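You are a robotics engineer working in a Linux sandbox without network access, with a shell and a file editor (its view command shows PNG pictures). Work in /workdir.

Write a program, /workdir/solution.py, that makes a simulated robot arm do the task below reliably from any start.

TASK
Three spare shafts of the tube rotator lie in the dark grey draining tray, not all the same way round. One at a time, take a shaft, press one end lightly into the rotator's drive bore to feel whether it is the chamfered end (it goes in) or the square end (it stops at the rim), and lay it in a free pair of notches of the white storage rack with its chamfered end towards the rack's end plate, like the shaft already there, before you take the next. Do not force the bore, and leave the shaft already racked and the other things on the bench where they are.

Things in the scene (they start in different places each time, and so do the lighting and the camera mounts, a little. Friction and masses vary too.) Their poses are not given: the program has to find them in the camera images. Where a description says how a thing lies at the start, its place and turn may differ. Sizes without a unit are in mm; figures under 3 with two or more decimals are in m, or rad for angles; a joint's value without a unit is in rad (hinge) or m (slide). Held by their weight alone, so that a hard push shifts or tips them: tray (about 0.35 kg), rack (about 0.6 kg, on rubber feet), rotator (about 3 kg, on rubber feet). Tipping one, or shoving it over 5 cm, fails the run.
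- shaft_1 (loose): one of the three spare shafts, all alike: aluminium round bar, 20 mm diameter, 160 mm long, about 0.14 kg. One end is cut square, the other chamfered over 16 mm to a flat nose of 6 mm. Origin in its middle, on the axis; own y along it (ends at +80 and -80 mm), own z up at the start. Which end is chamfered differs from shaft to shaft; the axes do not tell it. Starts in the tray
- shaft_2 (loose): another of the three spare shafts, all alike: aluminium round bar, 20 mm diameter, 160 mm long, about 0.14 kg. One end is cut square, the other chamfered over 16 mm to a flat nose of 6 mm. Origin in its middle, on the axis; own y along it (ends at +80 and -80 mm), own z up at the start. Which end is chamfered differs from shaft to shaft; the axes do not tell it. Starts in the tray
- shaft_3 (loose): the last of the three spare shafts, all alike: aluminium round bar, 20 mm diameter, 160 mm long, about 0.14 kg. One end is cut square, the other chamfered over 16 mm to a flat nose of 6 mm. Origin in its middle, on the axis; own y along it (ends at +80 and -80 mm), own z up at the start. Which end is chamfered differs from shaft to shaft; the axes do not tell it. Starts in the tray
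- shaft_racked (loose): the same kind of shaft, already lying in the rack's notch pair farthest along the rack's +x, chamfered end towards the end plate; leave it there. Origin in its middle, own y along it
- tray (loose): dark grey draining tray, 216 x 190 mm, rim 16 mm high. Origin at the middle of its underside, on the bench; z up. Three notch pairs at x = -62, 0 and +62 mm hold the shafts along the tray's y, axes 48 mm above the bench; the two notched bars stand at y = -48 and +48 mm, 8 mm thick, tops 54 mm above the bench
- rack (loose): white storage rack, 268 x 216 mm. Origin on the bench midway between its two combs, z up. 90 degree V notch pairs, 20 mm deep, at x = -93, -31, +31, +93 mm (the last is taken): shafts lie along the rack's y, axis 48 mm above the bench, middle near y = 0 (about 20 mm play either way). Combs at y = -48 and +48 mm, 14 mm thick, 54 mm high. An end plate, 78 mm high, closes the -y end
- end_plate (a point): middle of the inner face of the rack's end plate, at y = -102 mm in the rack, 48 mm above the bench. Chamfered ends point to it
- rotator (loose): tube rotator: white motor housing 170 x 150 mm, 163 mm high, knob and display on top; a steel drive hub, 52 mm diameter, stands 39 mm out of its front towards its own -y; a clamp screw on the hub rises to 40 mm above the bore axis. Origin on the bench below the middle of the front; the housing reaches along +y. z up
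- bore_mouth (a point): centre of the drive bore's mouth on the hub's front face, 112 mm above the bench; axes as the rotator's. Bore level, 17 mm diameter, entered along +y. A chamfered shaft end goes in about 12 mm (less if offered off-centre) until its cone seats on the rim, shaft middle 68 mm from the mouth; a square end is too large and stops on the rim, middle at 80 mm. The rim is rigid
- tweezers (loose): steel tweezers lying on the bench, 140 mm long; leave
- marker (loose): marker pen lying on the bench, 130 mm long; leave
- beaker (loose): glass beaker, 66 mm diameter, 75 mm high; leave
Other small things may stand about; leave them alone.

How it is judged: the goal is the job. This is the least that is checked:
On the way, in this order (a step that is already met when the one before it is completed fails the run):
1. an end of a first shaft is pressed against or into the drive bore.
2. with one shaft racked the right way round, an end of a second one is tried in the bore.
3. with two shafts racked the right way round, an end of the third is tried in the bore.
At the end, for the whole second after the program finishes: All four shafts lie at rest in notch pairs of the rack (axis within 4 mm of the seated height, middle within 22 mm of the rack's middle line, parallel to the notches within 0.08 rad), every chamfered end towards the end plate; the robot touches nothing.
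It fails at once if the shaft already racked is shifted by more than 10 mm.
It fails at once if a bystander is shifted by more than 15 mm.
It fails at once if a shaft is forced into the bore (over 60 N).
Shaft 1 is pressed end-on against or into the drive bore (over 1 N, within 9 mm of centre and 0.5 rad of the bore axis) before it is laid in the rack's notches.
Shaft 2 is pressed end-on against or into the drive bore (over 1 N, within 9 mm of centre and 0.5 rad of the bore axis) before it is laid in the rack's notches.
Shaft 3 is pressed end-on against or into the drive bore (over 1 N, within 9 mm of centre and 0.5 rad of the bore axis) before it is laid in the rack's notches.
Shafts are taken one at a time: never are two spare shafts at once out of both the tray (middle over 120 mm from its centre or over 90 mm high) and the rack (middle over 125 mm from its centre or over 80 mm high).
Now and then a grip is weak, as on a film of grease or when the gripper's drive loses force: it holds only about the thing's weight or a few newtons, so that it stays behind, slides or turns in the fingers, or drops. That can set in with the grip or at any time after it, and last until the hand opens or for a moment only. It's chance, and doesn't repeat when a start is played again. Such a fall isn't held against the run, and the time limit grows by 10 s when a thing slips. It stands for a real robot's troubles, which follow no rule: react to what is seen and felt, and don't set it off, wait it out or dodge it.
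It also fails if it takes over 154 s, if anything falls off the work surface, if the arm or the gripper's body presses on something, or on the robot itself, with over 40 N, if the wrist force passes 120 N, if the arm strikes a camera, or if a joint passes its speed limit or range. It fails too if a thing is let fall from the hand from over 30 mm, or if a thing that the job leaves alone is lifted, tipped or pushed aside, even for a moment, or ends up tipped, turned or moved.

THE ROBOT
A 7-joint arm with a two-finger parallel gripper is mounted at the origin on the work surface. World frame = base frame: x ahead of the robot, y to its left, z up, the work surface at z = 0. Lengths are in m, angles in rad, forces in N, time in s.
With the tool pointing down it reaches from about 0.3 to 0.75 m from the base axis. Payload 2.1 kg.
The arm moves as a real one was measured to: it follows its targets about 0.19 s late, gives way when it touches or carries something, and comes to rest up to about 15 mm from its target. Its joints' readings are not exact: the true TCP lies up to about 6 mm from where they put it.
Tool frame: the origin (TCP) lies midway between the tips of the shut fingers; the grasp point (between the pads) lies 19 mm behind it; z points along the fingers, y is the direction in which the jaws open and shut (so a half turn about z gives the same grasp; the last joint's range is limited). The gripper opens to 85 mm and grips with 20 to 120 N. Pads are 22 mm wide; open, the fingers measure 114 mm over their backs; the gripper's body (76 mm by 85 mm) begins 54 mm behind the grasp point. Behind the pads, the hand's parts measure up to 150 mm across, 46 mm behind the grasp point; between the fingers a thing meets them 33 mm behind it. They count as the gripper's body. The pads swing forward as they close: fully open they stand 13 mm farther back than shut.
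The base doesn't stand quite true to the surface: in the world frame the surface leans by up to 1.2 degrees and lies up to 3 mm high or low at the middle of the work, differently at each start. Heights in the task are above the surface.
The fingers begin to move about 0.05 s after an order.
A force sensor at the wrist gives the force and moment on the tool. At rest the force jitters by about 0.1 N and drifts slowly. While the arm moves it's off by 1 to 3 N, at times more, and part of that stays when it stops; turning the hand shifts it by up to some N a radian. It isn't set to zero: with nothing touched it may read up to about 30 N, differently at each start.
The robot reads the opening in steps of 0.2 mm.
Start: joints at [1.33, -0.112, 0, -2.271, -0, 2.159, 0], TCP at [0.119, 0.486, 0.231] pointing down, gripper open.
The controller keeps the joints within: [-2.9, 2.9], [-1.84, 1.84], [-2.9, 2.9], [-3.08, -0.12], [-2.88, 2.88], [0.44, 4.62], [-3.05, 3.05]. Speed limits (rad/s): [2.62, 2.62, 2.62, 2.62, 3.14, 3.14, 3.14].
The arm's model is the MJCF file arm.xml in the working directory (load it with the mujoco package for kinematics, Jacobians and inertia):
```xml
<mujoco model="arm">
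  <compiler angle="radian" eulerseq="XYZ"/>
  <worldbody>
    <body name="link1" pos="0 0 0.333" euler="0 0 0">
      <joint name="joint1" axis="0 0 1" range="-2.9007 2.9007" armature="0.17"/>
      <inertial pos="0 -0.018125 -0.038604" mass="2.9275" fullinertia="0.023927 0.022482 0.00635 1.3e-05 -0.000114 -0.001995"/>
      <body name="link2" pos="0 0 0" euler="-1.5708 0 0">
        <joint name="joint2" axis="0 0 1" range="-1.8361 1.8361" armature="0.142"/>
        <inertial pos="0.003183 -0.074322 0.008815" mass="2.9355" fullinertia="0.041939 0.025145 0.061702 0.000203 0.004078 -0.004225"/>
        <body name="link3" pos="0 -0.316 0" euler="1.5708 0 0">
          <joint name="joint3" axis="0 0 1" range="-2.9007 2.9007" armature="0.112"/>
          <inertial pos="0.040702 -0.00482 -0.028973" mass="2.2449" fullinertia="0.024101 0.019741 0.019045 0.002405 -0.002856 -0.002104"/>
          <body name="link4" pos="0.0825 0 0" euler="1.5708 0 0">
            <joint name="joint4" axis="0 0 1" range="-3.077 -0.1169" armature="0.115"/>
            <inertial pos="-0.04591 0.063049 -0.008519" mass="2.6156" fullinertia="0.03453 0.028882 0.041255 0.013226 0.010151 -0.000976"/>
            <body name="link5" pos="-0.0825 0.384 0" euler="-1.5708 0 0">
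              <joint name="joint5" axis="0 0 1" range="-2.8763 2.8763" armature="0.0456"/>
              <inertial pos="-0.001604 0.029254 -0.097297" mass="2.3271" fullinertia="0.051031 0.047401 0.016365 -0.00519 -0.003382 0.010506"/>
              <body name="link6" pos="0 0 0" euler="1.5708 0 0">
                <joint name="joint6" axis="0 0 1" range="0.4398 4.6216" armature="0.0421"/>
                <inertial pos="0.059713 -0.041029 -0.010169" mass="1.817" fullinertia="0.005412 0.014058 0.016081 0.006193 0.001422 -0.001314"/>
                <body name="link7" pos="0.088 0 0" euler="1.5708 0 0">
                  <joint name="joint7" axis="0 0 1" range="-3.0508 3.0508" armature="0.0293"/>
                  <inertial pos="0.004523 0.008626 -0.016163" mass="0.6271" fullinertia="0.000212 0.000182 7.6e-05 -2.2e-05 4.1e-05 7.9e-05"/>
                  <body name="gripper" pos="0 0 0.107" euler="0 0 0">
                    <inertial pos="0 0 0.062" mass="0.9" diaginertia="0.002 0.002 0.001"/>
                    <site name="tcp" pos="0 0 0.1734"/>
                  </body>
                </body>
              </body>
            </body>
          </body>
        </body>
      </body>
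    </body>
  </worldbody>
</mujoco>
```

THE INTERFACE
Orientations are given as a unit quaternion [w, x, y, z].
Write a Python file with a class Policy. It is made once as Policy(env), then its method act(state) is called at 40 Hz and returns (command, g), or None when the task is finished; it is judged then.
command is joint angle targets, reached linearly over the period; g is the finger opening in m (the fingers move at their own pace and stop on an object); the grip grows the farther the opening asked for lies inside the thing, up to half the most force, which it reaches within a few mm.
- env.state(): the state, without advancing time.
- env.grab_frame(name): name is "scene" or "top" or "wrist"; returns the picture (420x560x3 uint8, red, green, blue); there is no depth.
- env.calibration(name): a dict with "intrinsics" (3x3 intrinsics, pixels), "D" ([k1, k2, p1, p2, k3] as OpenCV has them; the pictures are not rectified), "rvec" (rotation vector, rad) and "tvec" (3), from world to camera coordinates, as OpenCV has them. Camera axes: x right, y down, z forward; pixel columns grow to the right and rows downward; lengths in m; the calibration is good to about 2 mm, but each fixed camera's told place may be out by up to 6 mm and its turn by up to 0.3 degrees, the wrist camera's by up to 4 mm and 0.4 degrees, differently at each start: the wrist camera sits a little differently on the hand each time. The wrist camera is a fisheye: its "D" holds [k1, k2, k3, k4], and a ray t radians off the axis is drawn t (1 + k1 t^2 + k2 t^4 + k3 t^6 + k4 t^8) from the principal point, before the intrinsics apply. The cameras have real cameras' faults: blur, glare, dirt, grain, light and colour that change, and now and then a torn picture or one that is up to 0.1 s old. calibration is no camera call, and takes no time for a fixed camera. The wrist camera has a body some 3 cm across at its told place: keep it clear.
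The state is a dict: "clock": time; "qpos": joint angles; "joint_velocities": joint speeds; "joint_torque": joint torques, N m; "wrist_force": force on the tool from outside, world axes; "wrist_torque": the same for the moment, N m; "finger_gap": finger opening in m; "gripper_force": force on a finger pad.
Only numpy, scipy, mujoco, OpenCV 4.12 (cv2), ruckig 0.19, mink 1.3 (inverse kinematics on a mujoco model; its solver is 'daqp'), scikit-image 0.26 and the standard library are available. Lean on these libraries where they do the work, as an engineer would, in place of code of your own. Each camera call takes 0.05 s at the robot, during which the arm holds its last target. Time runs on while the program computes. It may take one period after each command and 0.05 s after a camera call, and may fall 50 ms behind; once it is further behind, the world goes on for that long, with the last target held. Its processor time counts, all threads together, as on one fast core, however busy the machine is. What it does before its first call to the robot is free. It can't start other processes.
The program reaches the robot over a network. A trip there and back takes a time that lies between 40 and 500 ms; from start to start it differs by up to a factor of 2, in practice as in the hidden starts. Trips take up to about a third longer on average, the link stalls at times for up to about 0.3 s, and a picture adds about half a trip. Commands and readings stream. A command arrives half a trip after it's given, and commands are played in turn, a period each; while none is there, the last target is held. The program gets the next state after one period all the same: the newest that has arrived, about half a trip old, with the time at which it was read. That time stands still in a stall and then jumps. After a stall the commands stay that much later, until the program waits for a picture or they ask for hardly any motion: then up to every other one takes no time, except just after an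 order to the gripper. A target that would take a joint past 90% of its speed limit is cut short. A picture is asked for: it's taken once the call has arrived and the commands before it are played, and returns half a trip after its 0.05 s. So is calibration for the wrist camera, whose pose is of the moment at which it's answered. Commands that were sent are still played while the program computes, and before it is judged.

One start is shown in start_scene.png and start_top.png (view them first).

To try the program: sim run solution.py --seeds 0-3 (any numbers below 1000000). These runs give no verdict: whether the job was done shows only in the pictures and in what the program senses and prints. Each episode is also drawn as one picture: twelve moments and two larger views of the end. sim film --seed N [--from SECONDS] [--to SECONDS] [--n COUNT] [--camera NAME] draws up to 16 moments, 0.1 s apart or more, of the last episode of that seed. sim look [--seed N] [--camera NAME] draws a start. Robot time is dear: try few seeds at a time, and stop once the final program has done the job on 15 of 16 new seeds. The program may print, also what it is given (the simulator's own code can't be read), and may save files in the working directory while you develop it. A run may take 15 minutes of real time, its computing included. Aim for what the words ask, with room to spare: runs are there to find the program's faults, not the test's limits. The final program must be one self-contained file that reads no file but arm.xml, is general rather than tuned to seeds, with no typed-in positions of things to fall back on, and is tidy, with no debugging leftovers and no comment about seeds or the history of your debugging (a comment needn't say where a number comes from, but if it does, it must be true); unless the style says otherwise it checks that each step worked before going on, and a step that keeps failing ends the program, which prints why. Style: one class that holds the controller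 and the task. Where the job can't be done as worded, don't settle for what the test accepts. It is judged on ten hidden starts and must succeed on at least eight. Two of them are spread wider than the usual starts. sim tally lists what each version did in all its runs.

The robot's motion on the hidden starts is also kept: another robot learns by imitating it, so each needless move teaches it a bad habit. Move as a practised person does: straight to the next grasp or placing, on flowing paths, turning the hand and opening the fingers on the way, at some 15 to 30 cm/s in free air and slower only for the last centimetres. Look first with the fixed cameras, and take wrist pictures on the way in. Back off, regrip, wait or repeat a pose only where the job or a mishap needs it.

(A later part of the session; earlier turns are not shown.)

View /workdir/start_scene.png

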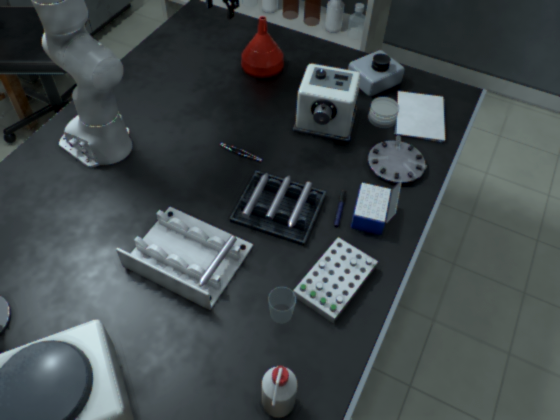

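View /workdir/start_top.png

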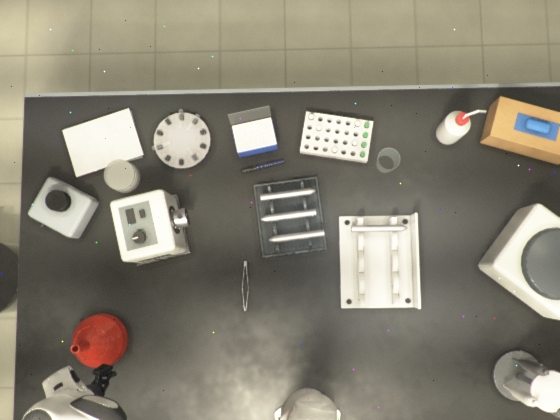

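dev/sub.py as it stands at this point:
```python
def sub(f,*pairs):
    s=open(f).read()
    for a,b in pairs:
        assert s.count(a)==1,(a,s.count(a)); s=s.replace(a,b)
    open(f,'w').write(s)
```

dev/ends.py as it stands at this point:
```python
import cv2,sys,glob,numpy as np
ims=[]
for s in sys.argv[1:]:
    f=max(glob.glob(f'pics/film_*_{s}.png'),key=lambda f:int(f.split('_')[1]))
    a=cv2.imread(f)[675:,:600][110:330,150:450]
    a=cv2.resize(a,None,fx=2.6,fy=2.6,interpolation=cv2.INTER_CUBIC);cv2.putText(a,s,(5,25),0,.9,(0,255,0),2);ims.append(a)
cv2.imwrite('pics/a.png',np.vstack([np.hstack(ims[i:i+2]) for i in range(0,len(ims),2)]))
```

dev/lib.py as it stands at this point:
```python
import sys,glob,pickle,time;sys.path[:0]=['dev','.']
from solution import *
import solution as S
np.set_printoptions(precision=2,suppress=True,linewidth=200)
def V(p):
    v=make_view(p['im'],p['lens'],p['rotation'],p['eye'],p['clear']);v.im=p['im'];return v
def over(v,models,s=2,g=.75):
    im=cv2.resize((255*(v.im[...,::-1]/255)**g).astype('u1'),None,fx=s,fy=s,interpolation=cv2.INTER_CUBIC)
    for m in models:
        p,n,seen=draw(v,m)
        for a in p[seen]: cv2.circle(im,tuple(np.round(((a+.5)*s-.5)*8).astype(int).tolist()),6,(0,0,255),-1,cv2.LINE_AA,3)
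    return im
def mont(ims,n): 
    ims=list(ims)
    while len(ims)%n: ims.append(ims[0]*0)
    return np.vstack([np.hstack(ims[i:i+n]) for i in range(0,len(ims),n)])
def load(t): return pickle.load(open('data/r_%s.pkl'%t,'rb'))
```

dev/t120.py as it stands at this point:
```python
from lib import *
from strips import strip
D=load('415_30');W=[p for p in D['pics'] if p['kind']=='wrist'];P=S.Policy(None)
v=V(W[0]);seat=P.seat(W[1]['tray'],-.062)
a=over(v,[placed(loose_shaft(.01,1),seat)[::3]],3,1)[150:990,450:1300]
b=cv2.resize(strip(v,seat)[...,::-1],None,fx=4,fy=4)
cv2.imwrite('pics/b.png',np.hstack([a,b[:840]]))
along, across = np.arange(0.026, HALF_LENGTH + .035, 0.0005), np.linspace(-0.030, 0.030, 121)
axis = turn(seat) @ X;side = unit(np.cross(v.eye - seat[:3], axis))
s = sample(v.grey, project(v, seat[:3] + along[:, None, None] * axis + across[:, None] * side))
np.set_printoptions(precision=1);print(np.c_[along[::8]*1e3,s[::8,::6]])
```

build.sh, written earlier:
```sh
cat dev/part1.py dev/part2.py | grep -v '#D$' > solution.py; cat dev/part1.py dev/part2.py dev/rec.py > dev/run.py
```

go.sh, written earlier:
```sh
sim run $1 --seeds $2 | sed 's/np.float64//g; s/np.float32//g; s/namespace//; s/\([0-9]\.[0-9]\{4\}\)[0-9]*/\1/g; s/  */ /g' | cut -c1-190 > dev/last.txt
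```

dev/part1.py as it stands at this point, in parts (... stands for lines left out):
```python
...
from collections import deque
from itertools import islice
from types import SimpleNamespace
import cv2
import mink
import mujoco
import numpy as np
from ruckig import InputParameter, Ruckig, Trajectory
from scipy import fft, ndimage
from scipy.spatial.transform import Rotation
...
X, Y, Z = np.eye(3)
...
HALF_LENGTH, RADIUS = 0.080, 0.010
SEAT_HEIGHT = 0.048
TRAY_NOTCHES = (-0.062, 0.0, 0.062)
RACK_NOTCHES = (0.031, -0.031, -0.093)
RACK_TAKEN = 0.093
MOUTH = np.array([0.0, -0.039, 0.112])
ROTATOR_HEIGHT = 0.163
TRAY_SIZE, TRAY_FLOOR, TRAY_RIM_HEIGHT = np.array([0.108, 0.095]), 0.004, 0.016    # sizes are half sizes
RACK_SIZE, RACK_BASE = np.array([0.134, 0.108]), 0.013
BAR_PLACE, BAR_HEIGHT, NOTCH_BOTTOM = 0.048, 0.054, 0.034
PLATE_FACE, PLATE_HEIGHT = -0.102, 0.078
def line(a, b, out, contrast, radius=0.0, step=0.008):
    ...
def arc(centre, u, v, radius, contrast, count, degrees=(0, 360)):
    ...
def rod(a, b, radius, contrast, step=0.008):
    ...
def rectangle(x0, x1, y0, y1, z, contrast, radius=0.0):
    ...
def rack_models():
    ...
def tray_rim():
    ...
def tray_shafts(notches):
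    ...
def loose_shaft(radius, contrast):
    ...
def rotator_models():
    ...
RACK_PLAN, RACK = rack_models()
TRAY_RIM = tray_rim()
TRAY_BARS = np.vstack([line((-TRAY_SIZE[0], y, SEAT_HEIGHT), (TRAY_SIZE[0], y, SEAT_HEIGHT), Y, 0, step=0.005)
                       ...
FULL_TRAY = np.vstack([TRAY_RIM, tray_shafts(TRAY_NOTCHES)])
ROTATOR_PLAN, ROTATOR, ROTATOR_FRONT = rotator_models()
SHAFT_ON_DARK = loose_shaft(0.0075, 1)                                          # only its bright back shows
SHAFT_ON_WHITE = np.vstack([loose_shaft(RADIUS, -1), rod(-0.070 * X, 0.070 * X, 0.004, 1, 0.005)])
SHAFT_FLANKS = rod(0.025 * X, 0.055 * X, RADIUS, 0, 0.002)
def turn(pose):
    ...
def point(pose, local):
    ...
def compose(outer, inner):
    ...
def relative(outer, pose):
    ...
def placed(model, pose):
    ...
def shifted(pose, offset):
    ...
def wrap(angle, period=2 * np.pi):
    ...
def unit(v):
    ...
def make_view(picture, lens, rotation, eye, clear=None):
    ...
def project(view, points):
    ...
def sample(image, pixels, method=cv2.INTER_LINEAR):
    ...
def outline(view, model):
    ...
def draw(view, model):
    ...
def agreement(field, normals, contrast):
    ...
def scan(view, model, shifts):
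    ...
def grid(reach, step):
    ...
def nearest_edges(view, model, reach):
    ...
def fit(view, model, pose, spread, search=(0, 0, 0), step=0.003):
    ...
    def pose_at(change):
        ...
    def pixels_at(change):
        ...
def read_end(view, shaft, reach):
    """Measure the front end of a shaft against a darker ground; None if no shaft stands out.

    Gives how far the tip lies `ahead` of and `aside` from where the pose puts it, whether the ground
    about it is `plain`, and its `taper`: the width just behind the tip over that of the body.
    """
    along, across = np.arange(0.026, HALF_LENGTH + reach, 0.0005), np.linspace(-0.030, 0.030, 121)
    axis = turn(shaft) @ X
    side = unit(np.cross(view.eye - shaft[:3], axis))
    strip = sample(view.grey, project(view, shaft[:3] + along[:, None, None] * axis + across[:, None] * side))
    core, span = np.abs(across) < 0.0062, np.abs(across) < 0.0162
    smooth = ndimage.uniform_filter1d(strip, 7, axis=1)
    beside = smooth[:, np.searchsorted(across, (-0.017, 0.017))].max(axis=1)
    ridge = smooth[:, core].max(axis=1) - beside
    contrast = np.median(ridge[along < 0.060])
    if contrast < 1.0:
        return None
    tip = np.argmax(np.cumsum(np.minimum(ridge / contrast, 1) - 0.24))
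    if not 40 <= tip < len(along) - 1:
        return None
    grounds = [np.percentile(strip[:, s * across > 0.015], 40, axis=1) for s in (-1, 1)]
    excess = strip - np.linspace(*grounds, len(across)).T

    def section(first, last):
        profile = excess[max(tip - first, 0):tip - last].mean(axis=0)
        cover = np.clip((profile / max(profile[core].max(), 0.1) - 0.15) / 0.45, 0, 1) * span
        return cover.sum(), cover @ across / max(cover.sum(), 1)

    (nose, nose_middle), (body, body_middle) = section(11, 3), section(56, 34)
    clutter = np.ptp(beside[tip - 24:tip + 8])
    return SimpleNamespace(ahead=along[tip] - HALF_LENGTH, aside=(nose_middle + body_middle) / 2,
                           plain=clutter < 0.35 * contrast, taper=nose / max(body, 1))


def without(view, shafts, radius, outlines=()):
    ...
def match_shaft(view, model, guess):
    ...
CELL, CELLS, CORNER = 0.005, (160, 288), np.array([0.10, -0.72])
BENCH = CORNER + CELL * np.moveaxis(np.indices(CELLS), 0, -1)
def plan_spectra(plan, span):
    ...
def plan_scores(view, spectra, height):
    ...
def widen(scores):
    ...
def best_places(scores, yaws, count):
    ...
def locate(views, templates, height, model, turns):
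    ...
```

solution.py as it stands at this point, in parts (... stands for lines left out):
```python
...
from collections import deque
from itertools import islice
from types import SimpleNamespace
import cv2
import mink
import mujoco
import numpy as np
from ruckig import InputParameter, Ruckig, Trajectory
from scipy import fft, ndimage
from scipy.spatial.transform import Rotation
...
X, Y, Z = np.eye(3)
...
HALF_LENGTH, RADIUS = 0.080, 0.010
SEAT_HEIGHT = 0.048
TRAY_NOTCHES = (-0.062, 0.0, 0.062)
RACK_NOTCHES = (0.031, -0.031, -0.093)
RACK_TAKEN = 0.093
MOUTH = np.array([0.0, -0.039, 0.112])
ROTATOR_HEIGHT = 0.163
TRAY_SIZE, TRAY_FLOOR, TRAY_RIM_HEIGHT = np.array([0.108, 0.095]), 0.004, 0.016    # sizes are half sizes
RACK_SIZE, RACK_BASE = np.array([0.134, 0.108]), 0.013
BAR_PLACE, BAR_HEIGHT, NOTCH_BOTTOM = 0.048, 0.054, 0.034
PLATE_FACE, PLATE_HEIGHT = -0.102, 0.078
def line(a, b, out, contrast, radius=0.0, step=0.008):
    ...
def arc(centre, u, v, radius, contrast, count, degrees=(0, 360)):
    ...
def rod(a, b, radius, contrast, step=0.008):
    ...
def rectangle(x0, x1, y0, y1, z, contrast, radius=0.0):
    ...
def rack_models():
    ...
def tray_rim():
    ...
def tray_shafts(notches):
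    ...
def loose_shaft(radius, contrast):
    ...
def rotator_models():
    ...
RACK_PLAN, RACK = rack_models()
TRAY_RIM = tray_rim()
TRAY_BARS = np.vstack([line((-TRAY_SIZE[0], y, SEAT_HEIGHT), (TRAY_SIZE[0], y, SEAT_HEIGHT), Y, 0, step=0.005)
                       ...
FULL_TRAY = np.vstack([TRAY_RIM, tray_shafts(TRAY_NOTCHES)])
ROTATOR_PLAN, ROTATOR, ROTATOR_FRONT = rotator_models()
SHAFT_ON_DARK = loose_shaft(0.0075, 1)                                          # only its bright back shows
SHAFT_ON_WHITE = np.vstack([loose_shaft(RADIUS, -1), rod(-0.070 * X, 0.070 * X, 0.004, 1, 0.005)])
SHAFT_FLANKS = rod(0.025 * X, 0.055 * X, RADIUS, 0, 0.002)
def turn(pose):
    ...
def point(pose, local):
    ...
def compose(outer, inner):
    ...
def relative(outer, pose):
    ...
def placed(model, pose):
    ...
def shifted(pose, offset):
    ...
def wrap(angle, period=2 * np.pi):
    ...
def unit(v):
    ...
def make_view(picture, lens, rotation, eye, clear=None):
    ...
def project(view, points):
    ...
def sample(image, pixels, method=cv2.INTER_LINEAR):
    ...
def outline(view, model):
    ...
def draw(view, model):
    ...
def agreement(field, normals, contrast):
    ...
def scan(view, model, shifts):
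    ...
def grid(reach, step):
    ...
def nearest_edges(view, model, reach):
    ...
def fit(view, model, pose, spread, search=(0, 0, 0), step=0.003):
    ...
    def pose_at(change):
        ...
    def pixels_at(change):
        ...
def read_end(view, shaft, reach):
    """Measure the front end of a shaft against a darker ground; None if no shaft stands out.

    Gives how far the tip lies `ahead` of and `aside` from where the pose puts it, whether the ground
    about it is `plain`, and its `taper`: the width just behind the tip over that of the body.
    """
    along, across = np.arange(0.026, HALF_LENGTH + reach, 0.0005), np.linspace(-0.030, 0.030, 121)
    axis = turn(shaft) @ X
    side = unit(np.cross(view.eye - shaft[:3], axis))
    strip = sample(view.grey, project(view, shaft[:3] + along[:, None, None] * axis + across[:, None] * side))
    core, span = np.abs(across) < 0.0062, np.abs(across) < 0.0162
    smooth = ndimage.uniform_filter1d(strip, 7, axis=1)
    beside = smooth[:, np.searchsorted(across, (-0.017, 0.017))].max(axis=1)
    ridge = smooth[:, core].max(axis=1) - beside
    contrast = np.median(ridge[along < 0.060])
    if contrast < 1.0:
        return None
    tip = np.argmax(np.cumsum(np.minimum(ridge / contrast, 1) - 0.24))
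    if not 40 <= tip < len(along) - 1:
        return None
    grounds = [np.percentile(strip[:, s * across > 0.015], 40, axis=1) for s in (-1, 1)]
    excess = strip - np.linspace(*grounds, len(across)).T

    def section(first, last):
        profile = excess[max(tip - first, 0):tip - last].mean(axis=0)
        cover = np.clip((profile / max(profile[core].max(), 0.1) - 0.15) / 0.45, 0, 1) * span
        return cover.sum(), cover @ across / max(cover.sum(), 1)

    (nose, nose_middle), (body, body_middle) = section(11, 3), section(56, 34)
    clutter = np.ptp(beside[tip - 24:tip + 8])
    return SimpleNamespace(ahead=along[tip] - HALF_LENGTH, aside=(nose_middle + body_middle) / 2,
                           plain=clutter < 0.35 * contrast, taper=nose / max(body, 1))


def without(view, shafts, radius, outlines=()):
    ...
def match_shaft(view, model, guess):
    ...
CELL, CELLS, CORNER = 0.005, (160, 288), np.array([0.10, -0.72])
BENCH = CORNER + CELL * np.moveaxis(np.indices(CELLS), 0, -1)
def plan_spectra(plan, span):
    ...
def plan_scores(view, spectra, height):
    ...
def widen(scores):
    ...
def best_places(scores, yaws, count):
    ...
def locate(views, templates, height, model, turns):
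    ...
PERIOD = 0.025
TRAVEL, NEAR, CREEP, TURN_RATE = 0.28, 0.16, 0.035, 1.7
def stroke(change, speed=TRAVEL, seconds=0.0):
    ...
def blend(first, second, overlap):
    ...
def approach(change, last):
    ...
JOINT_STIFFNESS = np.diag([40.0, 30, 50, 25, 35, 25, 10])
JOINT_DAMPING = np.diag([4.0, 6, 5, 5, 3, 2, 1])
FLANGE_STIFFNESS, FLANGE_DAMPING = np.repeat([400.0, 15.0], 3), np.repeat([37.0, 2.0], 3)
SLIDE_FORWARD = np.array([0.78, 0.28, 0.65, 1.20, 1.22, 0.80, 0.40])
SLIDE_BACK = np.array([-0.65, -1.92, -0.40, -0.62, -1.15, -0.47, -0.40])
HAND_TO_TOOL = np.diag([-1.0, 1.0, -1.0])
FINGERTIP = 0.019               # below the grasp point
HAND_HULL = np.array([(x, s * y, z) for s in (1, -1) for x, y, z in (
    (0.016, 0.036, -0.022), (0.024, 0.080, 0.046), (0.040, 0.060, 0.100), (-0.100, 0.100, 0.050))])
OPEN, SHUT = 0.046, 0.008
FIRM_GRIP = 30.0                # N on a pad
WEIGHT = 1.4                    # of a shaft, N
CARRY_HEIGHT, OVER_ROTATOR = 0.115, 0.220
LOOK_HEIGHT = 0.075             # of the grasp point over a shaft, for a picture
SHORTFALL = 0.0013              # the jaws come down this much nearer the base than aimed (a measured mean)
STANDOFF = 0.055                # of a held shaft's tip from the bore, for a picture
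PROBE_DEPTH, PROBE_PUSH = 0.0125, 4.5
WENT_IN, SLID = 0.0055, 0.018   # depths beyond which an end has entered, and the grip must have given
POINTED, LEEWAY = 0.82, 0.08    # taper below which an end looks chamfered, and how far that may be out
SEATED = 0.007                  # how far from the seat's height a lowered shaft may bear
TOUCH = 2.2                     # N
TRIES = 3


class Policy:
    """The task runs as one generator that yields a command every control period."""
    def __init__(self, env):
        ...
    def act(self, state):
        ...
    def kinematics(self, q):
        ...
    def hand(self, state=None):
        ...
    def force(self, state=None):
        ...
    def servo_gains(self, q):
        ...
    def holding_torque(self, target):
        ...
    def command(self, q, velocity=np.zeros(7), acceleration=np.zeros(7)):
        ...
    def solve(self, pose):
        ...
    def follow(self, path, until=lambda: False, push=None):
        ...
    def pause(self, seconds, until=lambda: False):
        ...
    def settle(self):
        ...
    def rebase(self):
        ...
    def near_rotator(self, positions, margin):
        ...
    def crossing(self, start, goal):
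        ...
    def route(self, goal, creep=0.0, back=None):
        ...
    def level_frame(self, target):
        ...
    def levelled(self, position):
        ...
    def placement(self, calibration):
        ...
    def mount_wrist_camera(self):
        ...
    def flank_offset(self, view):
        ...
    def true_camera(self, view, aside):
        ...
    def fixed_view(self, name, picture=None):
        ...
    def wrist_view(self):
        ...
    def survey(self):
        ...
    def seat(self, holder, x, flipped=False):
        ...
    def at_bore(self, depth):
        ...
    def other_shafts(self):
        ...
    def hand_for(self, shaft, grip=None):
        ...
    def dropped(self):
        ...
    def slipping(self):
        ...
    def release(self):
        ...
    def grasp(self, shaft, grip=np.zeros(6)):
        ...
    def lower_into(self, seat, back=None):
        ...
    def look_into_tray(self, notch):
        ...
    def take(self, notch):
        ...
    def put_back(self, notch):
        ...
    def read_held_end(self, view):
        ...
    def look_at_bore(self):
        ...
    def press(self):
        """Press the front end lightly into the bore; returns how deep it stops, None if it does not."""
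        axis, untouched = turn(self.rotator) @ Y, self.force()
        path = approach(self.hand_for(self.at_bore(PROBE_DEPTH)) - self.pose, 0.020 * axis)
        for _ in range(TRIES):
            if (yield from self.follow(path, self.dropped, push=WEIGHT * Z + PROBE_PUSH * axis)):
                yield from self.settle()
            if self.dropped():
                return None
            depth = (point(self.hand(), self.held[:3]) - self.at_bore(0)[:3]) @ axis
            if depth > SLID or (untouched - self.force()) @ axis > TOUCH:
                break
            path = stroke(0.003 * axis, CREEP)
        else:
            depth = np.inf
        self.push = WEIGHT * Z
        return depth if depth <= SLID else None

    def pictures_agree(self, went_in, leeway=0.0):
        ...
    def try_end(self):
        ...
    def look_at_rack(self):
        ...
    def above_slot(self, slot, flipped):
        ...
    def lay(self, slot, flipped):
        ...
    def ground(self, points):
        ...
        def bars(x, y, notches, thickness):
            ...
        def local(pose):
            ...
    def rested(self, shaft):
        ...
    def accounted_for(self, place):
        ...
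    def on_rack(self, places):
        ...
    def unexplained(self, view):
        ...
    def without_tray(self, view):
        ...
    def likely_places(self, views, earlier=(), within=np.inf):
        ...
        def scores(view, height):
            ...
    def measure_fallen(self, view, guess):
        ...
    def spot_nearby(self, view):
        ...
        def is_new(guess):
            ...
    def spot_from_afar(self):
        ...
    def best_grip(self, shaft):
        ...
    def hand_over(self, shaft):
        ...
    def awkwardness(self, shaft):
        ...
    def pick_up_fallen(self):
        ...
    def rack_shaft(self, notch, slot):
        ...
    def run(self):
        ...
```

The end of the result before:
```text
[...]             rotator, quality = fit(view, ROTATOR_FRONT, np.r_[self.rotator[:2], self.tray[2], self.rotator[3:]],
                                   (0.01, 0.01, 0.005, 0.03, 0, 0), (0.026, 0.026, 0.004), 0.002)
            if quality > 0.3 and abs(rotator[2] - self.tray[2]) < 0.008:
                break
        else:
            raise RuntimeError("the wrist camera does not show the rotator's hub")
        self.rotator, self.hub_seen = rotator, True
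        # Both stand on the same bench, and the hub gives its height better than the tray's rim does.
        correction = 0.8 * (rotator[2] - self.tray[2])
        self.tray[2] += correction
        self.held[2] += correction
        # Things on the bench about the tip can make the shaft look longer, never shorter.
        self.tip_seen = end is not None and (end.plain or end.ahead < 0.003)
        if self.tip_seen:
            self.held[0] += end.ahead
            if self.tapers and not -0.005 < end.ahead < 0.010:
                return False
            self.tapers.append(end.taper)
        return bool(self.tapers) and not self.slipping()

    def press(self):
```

```bash
cd /workdir && python - <<'E'
import sys;sys.path.insert(0,'dev')
from sub import sub
sub('dev/part2.py',
("""        return depth if depth <= SLID else None""","""        return depth if BLOCKED < depth <= SLID else None"""),
('''returns how deep it stops, None if it does not."""''','''returns how deep it stops, None if no end would."""'''),
("WENT_IN, SLID = 0.0055, 0.018   # depths beyond which an end has entered, and the grip must have given\n",
 "WENT_IN, SLID = 0.0055, 0.018   # depths beyond which an end has entered, and the grip must have given\nBLOCKED = -0.006                # depth short of which it cannot be the rim that stopped the end\n"))
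E
sh dev/build.sh; sh dev/go.sh dev/run.py 120; cat dev/last.txt
(cat dev/run.py; cat <<'E'
_re = read_end
def read_end(view, shaft, reach):
    return None if reach == 0.035 else _re(view, shaft, reach)
E
) > dev/runblind.py; sh dev/go.sh dev/runblind.py 32; cat dev/last.txt; python dev/ends.py 120 32
```

View /workdir/pics/a.png

```text
seed 120: ran (66.04 s, 0.61 s of it while the program computed)
 peaks (forces smoothed over 0.04 s; joint_speed as a share of its limit): {'wrist_N': 11.27, 'joint_speed': 0.7}
 printed:
 survey tray [ 0.525 -0.1 0. 2.813 0. 0. ] 0.7630
 survey rack [ 0.44 -0.359 0. -0.001 0. 0. ] 0.9566
 survey rotator [0.493 0.25 0. 6.078 0. 0. ] 0.7733
 5.5 tray [ 525.186 -97.504 -4.514 5945.214 0. 0. ] 0.67 (ahead=(-0.0059), aside=(0.0010), plain=np.False_, taper=(1.0274))
 7.3 grasp [-0.247 0.339 0.892 1.296 -0.696 0.429] 0.0184 60.5560
 put back
 11.5 LOWER [ 0.851 0.237 2.846 1.347 -1.347 -2.073] 8.4678 17
 13.4 tray [ 523.987 -96.657 -4.339 5942.205 0. 0. ] 0.66 (ahead=(0.0005), aside=(0.0010), plain=np.False_, taper=(1.1510))
 15.2 grasp [-0.299 -0.198 0.806 0.83 -0.788 0.716] 0.0183 58.4478
 flanks 3.1670 0.49
 17.7 rotator [ 496.078 260.449 -3.835 6070.58 0. 0. ] 0.73 [ 0.053 0. -0.807 -0. 0.788 -0. ] None
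 19.7 PROBE [-0.475 -2.413 -1.98 ] [ -0.399 -11.269 1.066] [1.15]
 flanks 0.5604 0.16
 23.2 rack [ 437.578 -355.286 -2.185 -15.95 0. 0. ] 0.71
 24.9 LOWER [ 2.165 0.793 -0.632 3.041 2.535 -5.398] 7.1875 6
 28.1 tray [ 524.968 -96.915 -3.936 5939.424 0. 0. ] 0.71 None
 29.7 grasp [-1.206 0.139 0.433 0.933 -0.804 2.61 ] 0.0184 60.4754
 put back
 34.3 LOWER [ 1.199 0.389 8.247 2.016 -1.577 -2.953] 10.5029 9
 36.4 tray [ 526.283 -97.186 -3.936 5941.579 0. 0. ] 0.67 (ahead=(-0.0069), aside=(0.0004), plain=np.False_, taper=(0.4995))
 38.1 grasp [-0.964 0.868 0.52 0.721 -0.828 2.163] 0.0183 58.3939
 flanks 0.0180 0.60
 40.7 rotator [ 496.141 260.432 -4.029 6072.253 0. 0. ] 0.76 [-0.685 0. -0.519 -0. 0.826 -0. ] None
 42.7 PROBE [-0.327 11.878 -0.014] [-1.142 -3.723 0.671] [0.5]
 47.2 LOWER [ 2.482 0.826 -1.022 1.154 -1.461 5.722] 7.2850 7
 51.5 tray [ 525.874 -96.966 -4.011 5939.353 0. 0. ] 0.65 (ahead=(-0.0059), aside=(-0.0003), plain=np.False_, taper=(0.4447))
 53.1 grasp [-0.953 1.034 0.307 -0.4 -0.798 1.757] 0.0184 58.4363
 flanks 0.1778 0.51
 56.0 rotator [ 496.412 260.466 -4.12 6073.828 0. 0. ] 0.73 [-0.827 0. -0.306 0. 0.798 -0. ] None
 57.9 PROBE [-0.628 11.382 -0.206] [-0.167 -4.123 0.533] [0.44]
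 62.5 LOWER [ 2.549 0.927 -1.801 1.03 -1.28 5.347] 5.5334 7
 tag 415_30
seed 120 drawn, picture: /workdir/pics/film_81_120.png
1 run
seed 32: ran (71.43 s, 0.76 s of it while the program computed)
 peaks (forces smoothed over 0.04 s; joint_speed as a share of its limit): {'wrist_N': 8.77, 'joint_speed': 0.62}
 printed:
 survey rack [ 0.428 -0.344 0. 0.119 0. 0. ] 0.9821
 survey rotator [0.548 0.396 0. 0.346 0. 0. ] 0.7190
 survey tray [ 0.474 -0.094 0. 0.051 0. 0. ] 0.7240
 6.1 tray [ 479.748 -105.994 2.474 40.493 0. 0. ] 0.70 None
 8.2 grasp [-0.07 0.344 1.222 1.849 0.854 -1.171] 0.0183 57.4841
 flanks 1.2623 0.77
 11.7 rotator [558.337 394.44 1.166 327.997 0. 0. ] 0.60 [ 0.034 0. -1.221 -0. -0.852 0. ] (ahead=(0.0185), aside=(0.0012), plain=np.True_, taper=(1.1228))
 13.8 PROBE [-1.478 1.439 -0.695] [-0.268 -8.72 0.39 ] [1.12]
 flanks 0.1767 0.72
 18.1 rack [ 430.708 -355.689 3.118 100.658 0. 0. ] 0.83
 20.3 LOWER [ 2.817 0.418 -0.169 3.765 5.769 -4.265] 6.4828 7
 23.6 tray [ 479.821 -104.99 1.428 40.342 0. 0. ] 0.74 None
 25.5 grasp [-0.449 -0.24 0.885 0.706 -0.822 -0.289] 0.0183 58.4911
 put back
 26.6 dropped [ 0.481 -0.105 0.079 1.612 -0.002 0.002]
 29.2 tray [ 479.72 -105.091 1.428 40.884 0. 0. ] 0.74 None
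 31.5 closer [ 0.479 -0.117 0.051 1.646 -0.035 0. ] 0.6609 1.0 False
 31.5 closer [ 0.479 -0.115 0.051 1.645 -0.035 0. ] 0.7020 1.0 False
 31.5 closer [ 0.479 -0.115 0.051 1.645 -0.035 0. ] 0.6402 1.0 False
 31.5 closer [ 0.479 -0.116 0.052 1.565 0. 0. ] 0.6564 1.0 False
 31.5 closer [ 0.479 -0.115 0.051 1.567 0. 0. ] 0.6616 1.0 False
 fallen [ 0.479 -0.115 0.052 1.567 0. 0. ] [0 0 0 0 0 0]
 34.5 grasp [-0.335 -0.546 1.151 0.999 0.29 -0.808] 0.0183 57.9231
 put back
 37.1 LOWER [ 1.422 -0.675 2.216 -0.131 0.778 -4.182] 6.2316 28
 39.2 tray [ 479.946 -105.711 1.428 52.206 0. 0. ] 0.74 None
 41.0 grasp [-0.447 -0.179 0.897 0.931 -0.024 -0.075] 0.0183 58.5065
 flanks 0.0528 0.82
 44.4 rotator [558.334 394.449 1.111 327.644 0. 0. ] 0.60 [ 0.502 0. -0.897 -0. 0.024 0. ] (ahead=(0.0045), aside=(0.0001), plain=np.True_, taper=(0.4457))
 46.5 PROBE [-0.907 12.445 0.828] [-0.932 -3.487 0.803] [0.45]
 51.3 LOWER [ 3.005 0.322 -0.751 1.447 -3.919 5.335] 6.8144 7
 55.6 tray [ 478.618 -105.155 1.174 47.493 0. 0. ] 0.62 None
 57.4 grasp [-0.352 0.194 0.923 1.388 -0.798 -0.632] 0.0183 58.5365
 flanks 0.0428 0.82
 60.7 rotator [558.238 394.482 1.089 327.503 0. 0. ] 0.62 [ 0.092 0. -0.923 -0. 0.799 0. ] (ahead=(0.0165), aside=(4.9737e-06), plain=np.True_, taper=(0.5099))
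 62.8 PROBE [-0.674 13.336 0.647] [-0.15 -3.723 0.82 ] [0.51]
 67.7 LOWER [ 2.966 0.117 -1.463 2.086 -3.76 5.018] 5.3700 7
 tag 418_17
seed 32 drawn, picture: /workdir/pics/film_82_32.png
1 run
```

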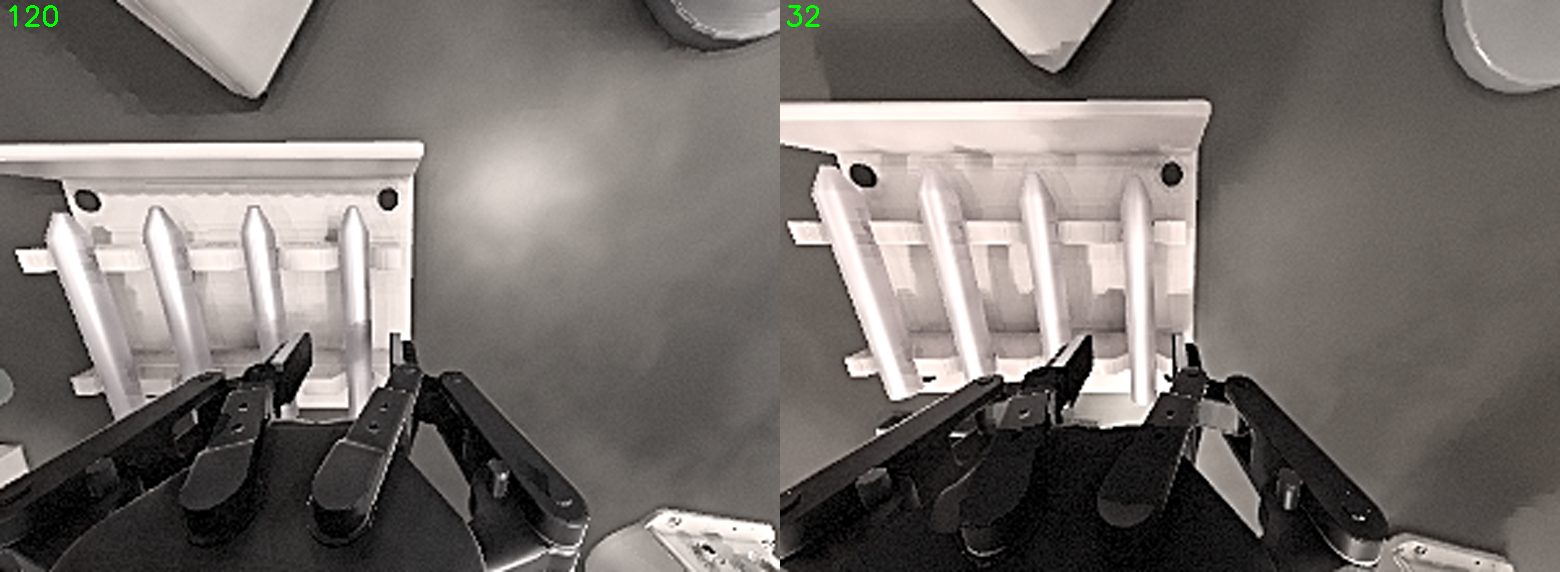

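```bash
cd /workdir && cat > dev/t120.py <<'E'
from lib import *
D=load('415_30');W=[p for p in D['pics'] if p['kind']=='wrist'];P=S.Policy(None)
cv2.imwrite('pics/b.png',mont([cv2.resize(p['im'][60:300,190:390,::-1],None,fx=2.2,fy=2.2,interpolation=cv2.INTER_CUBIC) for p in W[1:9]],4))
np.set_printoptions(precision=1)
for k in(4,6):
    p=W[k];v=V(p);seat=P.seat(W[5]['tray'],0) if p['held'] is None else compose(p['pose'],p['held'])
    along, across = np.arange(0.026, HALF_LENGTH + .02, 0.0005), np.linspace(-0.030, 0.030, 121)
    axis = turn(seat) @ X;side = unit(np.cross(v.eye - seat[:3], axis))
    s = sample(v.grey, project(v, seat[:3] + along[:, None, None] * axis + across[:, None] * side))
    print(np.c_[along[::8]*1e3,s[::8,::6]])
E
python dev/t120.py
```

View /workdir/pics/b.png

```text
[[26.  13.3 12.8 12.5 12.3 12.5 13.5 14.  14.8 15.4 15.7 15.7 15.7 15.7 15.5 15.5 15.5 15.5 15.5 15.6 15.6 15.6]
 [30.  13.  12.  11.5 11.3 11.7 12.6 13.5 14.6 15.4 15.7 15.7 15.7 15.7 15.5 15.3 15.4 15.4 15.5 15.5 15.6 15.6]
 [34.  12.7 11.9 11.4 11.2 11.5 12.3 13.2 14.6 15.4 15.7 15.7 15.7 15.7 15.4 15.  15.  15.1 15.1 15.3 15.4 15.5]
 [38.  12.7 11.9 11.4 11.2 11.7 12.6 13.4 14.6 15.4 15.7 15.7 15.7 15.7 15.4 15.1 15.1 15.2 15.2 15.3 15.4 15.4]
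 [42.  12.5 11.4 10.4 10.  10.5 11.3 12.3 14.4 15.5 15.7 15.7 15.7 15.7 15.4 15.  15.  15.2 15.3 15.4 15.4 15.5]
 [46.  12.2 12.2 11.6 11.2 11.  10.6 10.4 13.8 15.4 15.7 15.7 15.7 15.7 14.9 13.3 13.4 14.2 14.7 15.1 15.2 15.3]
 [50.  12.2 12.2 11.8 11.5 11.2 10.3 10.  13.5 15.3 15.7 15.7 15.7 15.7 14.8 13.  13.1 14.1 14.6 15.1 15.1 15.2]
 [54.  11.5 11.6 11.5 11.4 11.3 11.1 11.  13.5 15.3 15.7 15.7 15.7 15.6 14.6 12.1 11.9 12.3 12.7 13.1 13.2 13.3]
 [58.  10.2 10.3 10.2 10.1 10.3 10.2 10.2 11.8 14.9 15.6 15.7 15.7 15.5 13.  10.   9.8  9.7 10.1 10.1 10.2 10.4]
 [62.  11.4 11.7 11.7 11.7 11.9 11.8 11.6 11.6 13.9 15.4 15.7 15.6 14.7 11.6 10.5 10.6 10.8 11.  10.8 10.5 10.7]
 [66.  11.2 11.5 11.5 11.5 11.5 11.5 11.3 10.9 11.7 14.5 15.6 15.4 12.6 10.  10.  10.2 10.6 11.  11.3 11.4 11.8]
 [70.  11.7 11.8 12.  11.9 11.9 12.  11.9 11.7 11.7 12.6 14.1 13.9 11.9 11.  11.  11.1 11.6 12.4 13.1 13.4 13.9]
 [74.  12.  12.  12.4 12.5 12.7 13.1 13.3 13.4 13.2 13.1 13.  12.9 13.  12.9 12.9 12.8 13.2 13.9 14.5 14.7 14.8]
 [78.  11.8 11.8 12.  12.2 12.9 13.4 13.8 13.9 13.8 13.9 14.  13.9 14.  14.2 14.2 14.3 14.4 14.7 14.8 14.9 15. ]
 [82.  11.9 11.8 12.2 12.4 13.1 13.8 14.  14.2 14.3 14.4 14.5 14.5 14.6 14.7 14.7 14.7 14.8 14.8 14.9 14.8 14.9]
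 [86.  11.3 11.2 11.4 11.9 12.7 13.3 13.6 13.8 13.9 14.1 14.1 14.3 14.4 14.3 14.5 14.5 14.6 14.6 14.6 14.6 14.6]
 [90.  13.2 13.3 13.3 13.6 13.9 14.1 14.3 14.4 14.5 14.6 14.7 14.8 14.8 14.8 14.8 14.8 14.9 14.9 14.9 14.8 14.9]
 [94.  11.8 11.9 11.8 11.8 11.9 11.9 11.9 11.8 11.9 12.  12.1 12.1 12.2 12.1 11.9 12.  12.1 12.2 12.2 12.2 12.2]
 [98.  11.2 11.3 11.3 11.4 11.5 11.6 11.7 11.9 11.9 12.  12.1 12.2 12.3 12.4 12.3 12.5 12.6 12.6 12.7 12.5 12.5]]
[[26.  15.1 15.2 15.3 15.4 15.5 15.6 15.6 14.9 15.  15.6 15.7 15.7 15.7 15.4 15.7 15.7 15.7 15.7 15.7 15.7 15.7]
 [30.  15.1 15.2 15.3 15.4 15.4 15.5 15.6 14.7 15.2 15.7 15.7 15.7 15.6 15.2 15.7 15.7 15.7 15.7 15.7 15.7 15.7]
 [34.  15.  15.1 15.2 15.2 15.3 15.4 15.4 14.2 15.2 15.7 15.7 15.7 15.6 14.6 15.7 15.7 15.7 15.7 15.7 15.7 15.7]
 [38.  14.8 15.  15.1 15.1 15.2 15.2 15.3 13.8 15.2 15.7 15.7 15.7 15.5 14.1 15.6 15.6 15.6 15.6 15.6 15.6 15.6]
 [42.  14.6 14.8 14.9 15.  15.1 15.1 15.1 13.8 15.2 15.7 15.7 15.7 15.6 14.  15.5 15.5 15.5 15.5 15.5 15.5 15.5]
 [46.  14.4 14.6 14.7 14.8 14.9 15.  15.  13.9 15.2 15.7 15.7 15.7 15.7 14.7 15.3 15.4 15.4 15.4 15.3 15.3 15.3]
 [50.  14.  14.3 14.5 14.6 14.7 14.8 14.9 13.9 15.2 15.7 15.7 15.7 15.7 15.  15.1 15.1 15.1 15.1 15.  15.  15.1]
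 [54.  13.2 13.8 14.  14.3 14.5 14.6 14.6 13.7 15.3 15.7 15.7 15.7 15.7 15.  14.7 14.7 14.8 14.7 14.7 14.9 15. ]
 [58.  12.6 13.1 13.5 13.9 14.3 14.4 14.5 13.6 15.4 15.7 15.7 15.7 15.7 15.  14.3 14.4 14.5 14.6 14.6 14.7 14.8]
 [62.  12.4 12.7 13.1 13.6 14.  14.2 14.2 13.6 15.4 15.7 15.7 15.7 15.7 14.9 14.2 14.3 14.4 14.4 14.4 14.6 14.7]
 [66.  12.3 12.6 12.9 13.4 13.7 13.9 14.  13.6 14.9 15.7 15.7 15.7 15.5 14.5 14.2 14.3 14.2 14.2 14.2 14.4 14.5]
 [70.  12.3 12.6 12.8 13.3 13.5 13.7 13.9 13.9 14.1 15.6 15.7 15.7 15.1 13.9 14.  14.  14.1 13.9 13.9 14.  14.2]
 [74.  12.2 12.5 12.8 13.2 13.4 13.6 13.8 13.9 14.1 15.5 15.7 15.6 14.2 13.6 13.7 13.7 13.8 13.8 13.8 13.8 13.7]
 [78.  12.2 12.5 12.7 13.1 13.3 13.4 13.6 13.7 13.8 15.1 15.6 15.2 13.7 13.6 13.6 13.5 13.4 13.3 13.2 13.9 15. ]
 [82.  12.  12.3 12.6 12.8 13.1 13.4 13.6 13.6 13.6 13.7 13.8 13.7 13.6 13.4 13.2 12.6 14.9 15.5 15.7 15.7 15.7]
 [86.  11.7 12.1 12.4 12.6 12.9 13.2 13.3 13.4 13.6 13.5 13.6 13.5 13.4 13.3 13.1 11.5 15.3 15.5 15.2 14.9 14.5]
 [90.  11.8 12.  12.2 12.4 12.5 12.8 13.  13.2 13.4 13.5 13.4 13.5 13.4 13.3 13.1 12.8 12.7 12.8 13.  13.1 13.1]
 [94.  11.8 11.8 11.9 12.  12.2 12.5 12.7 13.  13.3 13.3 13.5 13.5 13.4 13.3 13.1 13.2 13.1 13.  13.  13.  13.1]
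 [98.  11.8 11.8 11.7 11.7 11.7 12.  12.4 12.7 12.9 13.1 13.3 13.4 13.3 13.3 13.2 13.1 13.  13.  13.1 13.  13. ]]
```

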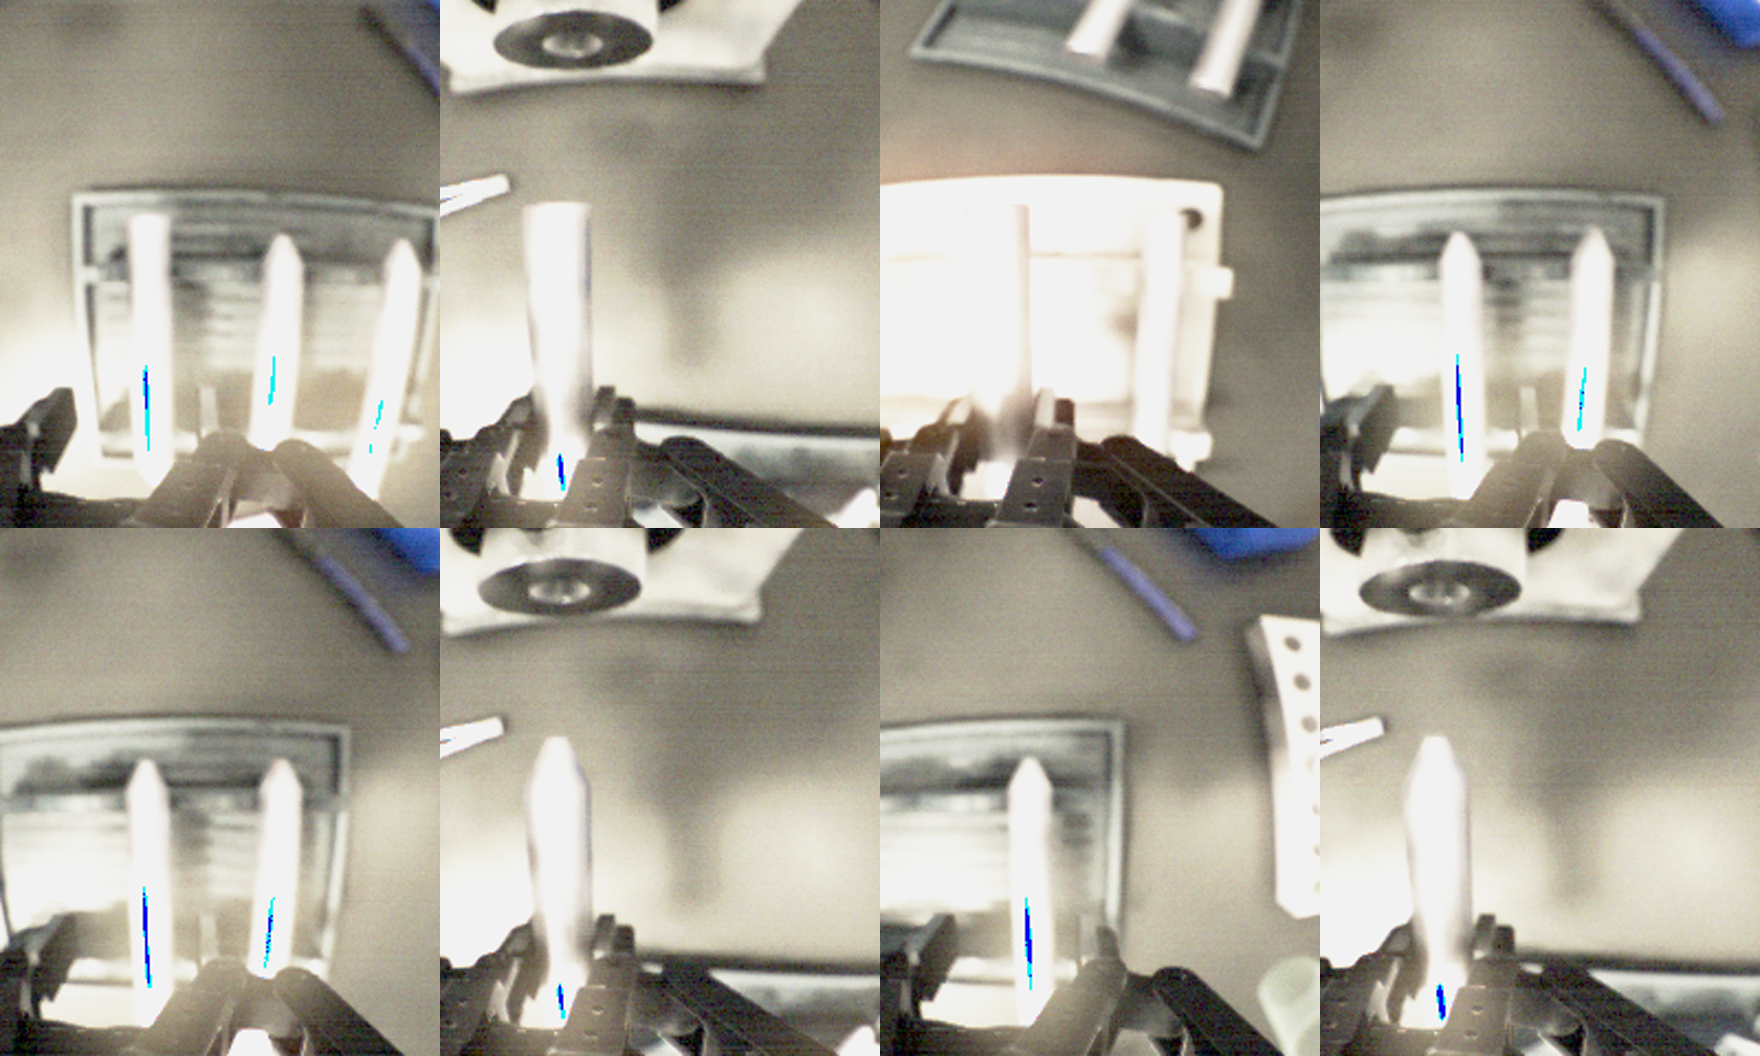

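```bash
cd /workdir && cp dev/part1.py /tmp/p1.py && python - <<'E'
import sys;sys.path.insert(0,'dev')
from sub import sub
sub('dev/part1.py',
('''    ridge = smooth[:, core].max(axis=1) - beside
    contrast = np.median(ridge[along < 0.060])
    if contrast < 1.0:
        return None
    tip = np.argmax(np.cumsum(np.minimum(ridge / contrast, 1) - 0.24))
''','''    back = smooth[:, core].max(axis=1)
    # Glare washes out stretches of the ground: they neither set the contrast nor count against the shaft.
    darkest = np.argsort(beside[along < 0.066])[:32]
    contrast = np.median((back - beside)[darkest])
    if contrast < 0.9:
        return None
    possible = np.clip(np.median(back[darkest]) - beside, 0, contrast)
    tip = np.argmax(np.cumsum(np.minimum(back - beside, possible) - 0.24 * possible))
'''))
E
sh dev/build.sh; cat >> dev/con2.py <<'E'
D=load('415_30');W=[p for p in D['pics'] if p['kind']=='wrist']
for k,n in((0,-.062),(1,-.062),(2,0),(4,0),(5,0),(6,0),(7,.062),(8,0)):
    p=W[k];e=read_end(V(p),P.seat(W[k+1]['tray'],n) if p['held'] is None else compose(p['pose'],p['held']),.035);print(k,e and np.array([e.ahead*1e3,e.aside*1e3,e.plain,e.taper]))
print(np.sort(r[:,1])[[0,1,2,-3,-2,-1]],np.sort(np.array(hand)[:,0])[[0,1,2,-3,-2,-1]])
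E
python dev/con2.py | grep -v namespace
```

```text
old/new per gain: none [ 0  0  2  0 28 10] wrong [0 0 3 1 4 8] of 67
1.0000000000000009
false on empty [0 2 0 2 0 2] 44
[-0.5  -0.04  0.  ] [1.   0.04 1.  ]
0 [-5.5   1.09  0.    1.02]
1 [1.   1.06 1.   1.16]
2 None
4 [-8.5   0.46  0.    0.48]
5 [-7.5   0.47  0.    0.52]
6 [ 1.   -1.6   0.    0.68]
7 [-6.5  -0.32  0.    0.47]
8 [ 1.5  -1.45  0.    0.65]
[-0.5 -0.5 -0.5  1.   1.   1. ] [-0.5 -0.5 -0.5  0.5  0.5  1. ]
```

```bash
cd /workdir && cat > dev/con3.py <<'E'
from lib import *
def st(view,shaft):
    along, across = np.arange(0.026, HALF_LENGTH + .035, 0.0005), np.linspace(-0.030, 0.030, 121)
    axis = turn(shaft) @ X;side = unit(np.cross(view.eye - shaft[:3], axis))
    strip = sample(view.grey, project(view, shaft[:3] + along[:, None, None] * axis + across[:, None] * side))
    core=np.abs(across)<.0062;smooth = ndimage.uniform_filter1d(strip, 7, axis=1)
    beside = smooth[:, np.searchsorted(across, (-0.017, 0.017))].max(axis=1);back = smooth[:, core].max(axis=1)
    d=np.argsort(beside[along<.066])[:32];return np.median((back-beside)[d]),back,beside
D=load('415_30');W=[p for p in D['pics'] if p['kind']=='wrist'];P=S.Policy(None)
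for k in(2,6,8):
    p=W[k];c,b,s=st(V(p),compose(p['pose'],p['held']));print(c,(b-s)[::8])
emp=[];full=[]
for f in sorted(glob.glob('data/r_*.pkl')):
    D=load(f[7:-4]);W=[p for p in D['pics'] if p['kind']=='wrist'];seen=set()
    for a,b in zip(W,W[1:]):
        loc=relative(a['tray'],a['pose'])
        if a['held'] is None and abs(a['pose'][2]-.123)<.012 and abs(loc[1])<.02 and abs(loc[0])<.08:
            n=min(TRAY_NOTCHES,key=lambda n:abs(n-loc[0]))
            if n in seen: continue
            seen.add(n);v=V(a);full.append(st(v,P.seat(b['tray'],n))[0])
            if n>-.01:
                s=P.seat(b['tray'],n-.062);emp.append(st(v,s)[0]);e=read_end(v,s,.035)
                if e: print(f,emp[-1],e)
print(np.sort(full)[:6],np.sort(emp)[-8:])
E
python dev/con3.py
```

```text
1.0630894 [0.   0.   0.   0.05 0.14 0.31 0.45 0.74 1.08 1.41 1.46 1.48 1.62 2.01 1.06 0.73 0.67 0.52 0.39 0.23 0.29 0.3  0.39]
1.1621346 [-0.    0.    0.    0.06  0.15  0.3   0.58  0.93  1.18  1.3   1.44  1.65  1.87  2.12 -0.26 -0.22  0.78  0.37  0.26  0.27  0.37  0.5   0.21]
1.1055846 [-0.    0.    0.    0.05  0.14  0.25  0.5   0.9   1.11  1.2   1.37  1.54  1.74  2.11 -0.2  -0.28  0.69  0.37  0.32  0.29  0.32  0.54  0.22]
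data/r_404_33.pkl 0.9248314 namespace(ahead=np.float64(-0.0024999999999999606), aside=np.float64(0.0004455548173215591), plain=np.False_, taper=np.float32(1.184642))
data/r_415_30.pkl 2.1182637 namespace(ahead=np.float64(-0.008499999999999966), aside=np.float64(0.0031597427615611736), plain=np.False_, taper=np.float32(24.70832))
data/r_425_38.pkl 2.0277543 namespace(ahead=np.float64(-0.006499999999999964), aside=np.float64(0.0006937068806075441), plain=np.False_, taper=np.float32(43.277157))
[3.56 3.86 3.92 3.94 4.18 5.01] [0.67 0.7  0.73 0.84 0.92 0.97 2.03 2.12]
```

```bash
cd /workdir && python - <<'E'
import sys;sys.path.insert(0,'dev')
from sub import sub
sub('dev/part1.py',
("    if contrast < 0.9:","    if contrast < 1.0:"),
("np.clip(np.median(back[darkest]) - beside, 0, contrast)","np.maximum(np.median(back[darkest]) - beside, 0)"),
('''    clutter = np.ptp''','''    if body < 12:
        return None
    clutter = np.ptp'''),
("taper=nose / max(body, 1))","taper=nose / body)"))
E
sh dev/build.sh; python dev/con2.py | grep -v namespace; sed -n '/^def read_end/,/^def without/p' solution.py
```

```text
old/new per gain: none [ 0  0  2  0 28 13] wrong [0 0 3 1 4 8] of 67
1.0000000000000009
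false on empty [0 0 0 1 0 1] 44
[-1.   -0.04  0.  ] [1.   0.04 1.  ]
0 [-5.5   1.09  0.    1.02]
1 [1.   1.06 1.   1.16]
2 [6.   0.93 0.   1.16]
4 [-8.5   0.46  0.    0.48]
5 [-7.5   0.47  0.    0.52]
6 [ 1.   -1.6   0.    0.68]
7 [-6.5  -0.32  0.    0.47]
8 [ 1.   -1.42  0.    0.66]
[-0.5 -0.5 -0.5  1.   1.   1. ] [-1.  -1.  -0.5  0.5  0.5  1. ]
def read_end(view, shaft, reach):
    """Measure the front end of a shaft against a darker ground; None if no shaft stands out.

    Gives how far the tip lies `ahead` of and `aside` from where the pose puts it, whether the ground
    about it is `plain`, and its `taper`: the width just behind the tip over that of the body.
    """
    along, across = np.arange(0.026, HALF_LENGTH + reach, 0.0005), np.linspace(-0.030, 0.030, 121)
    axis = turn(shaft) @ X
    side = unit(np.cross(view.eye - shaft[:3], axis))
    strip = sample(view.grey, project(view, shaft[:3] + along[:, None, None] * axis + across[:, None] * side))
    core, span = np.abs(across) < 0.0062, np.abs(across) < 0.0162
    smooth = ndimage.uniform_filter1d(strip, 7, axis=1)
    beside = smooth[:, np.searchsorted(across, (-0.017, 0.017))].max(axis=1)
    back = smooth[:, core].max(axis=1)
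    # Glare washes out stretches of the ground: they neither set the contrast nor count against the shaft.
    darkest = np.argsort(beside[along < 0.066])[:32]
    contrast = np.median((back - beside)[darkest])
    if contrast < 1.0:
        return None
    possible = np.maximum(np.median(back[darkest]) - beside, 0)
    tip = np.argmax(np.cumsum(np.minimum(back - beside, possible) - 0.24 * possible))
    if not 40 <= tip < len(along) - 1:
        return None
    grounds = [np.percentile(strip[:, s * across > 0.015], 40, axis=1) for s in (-1, 1)]
    excess = strip - np.linspace(*grounds, len(across)).T

    def section(first, last):
        profile = excess[max(tip - first, 0):tip - last].mean(axis=0)
        cover = np.clip((profile / max(profile[core].max(), 0.1) - 0.15) / 0.45, 0, 1) * span
        return cover.sum(), cover @ across / max(cover.sum(), 1)

    (nose, nose_middle), (body, body_middle) = section(11, 3), section(56, 34)
    if body < 12:
        return None
    clutter = np.ptp(beside[tip - 24:tip + 8])
    return SimpleNamespace(ahead=along[tip] - HALF_LENGTH, aside=(nose_middle + body_middle) / 2,
                           plain=clutter < 0.35 * contrast, taper=nose / body)


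def without(view, shafts, radius, outlines=()):
```

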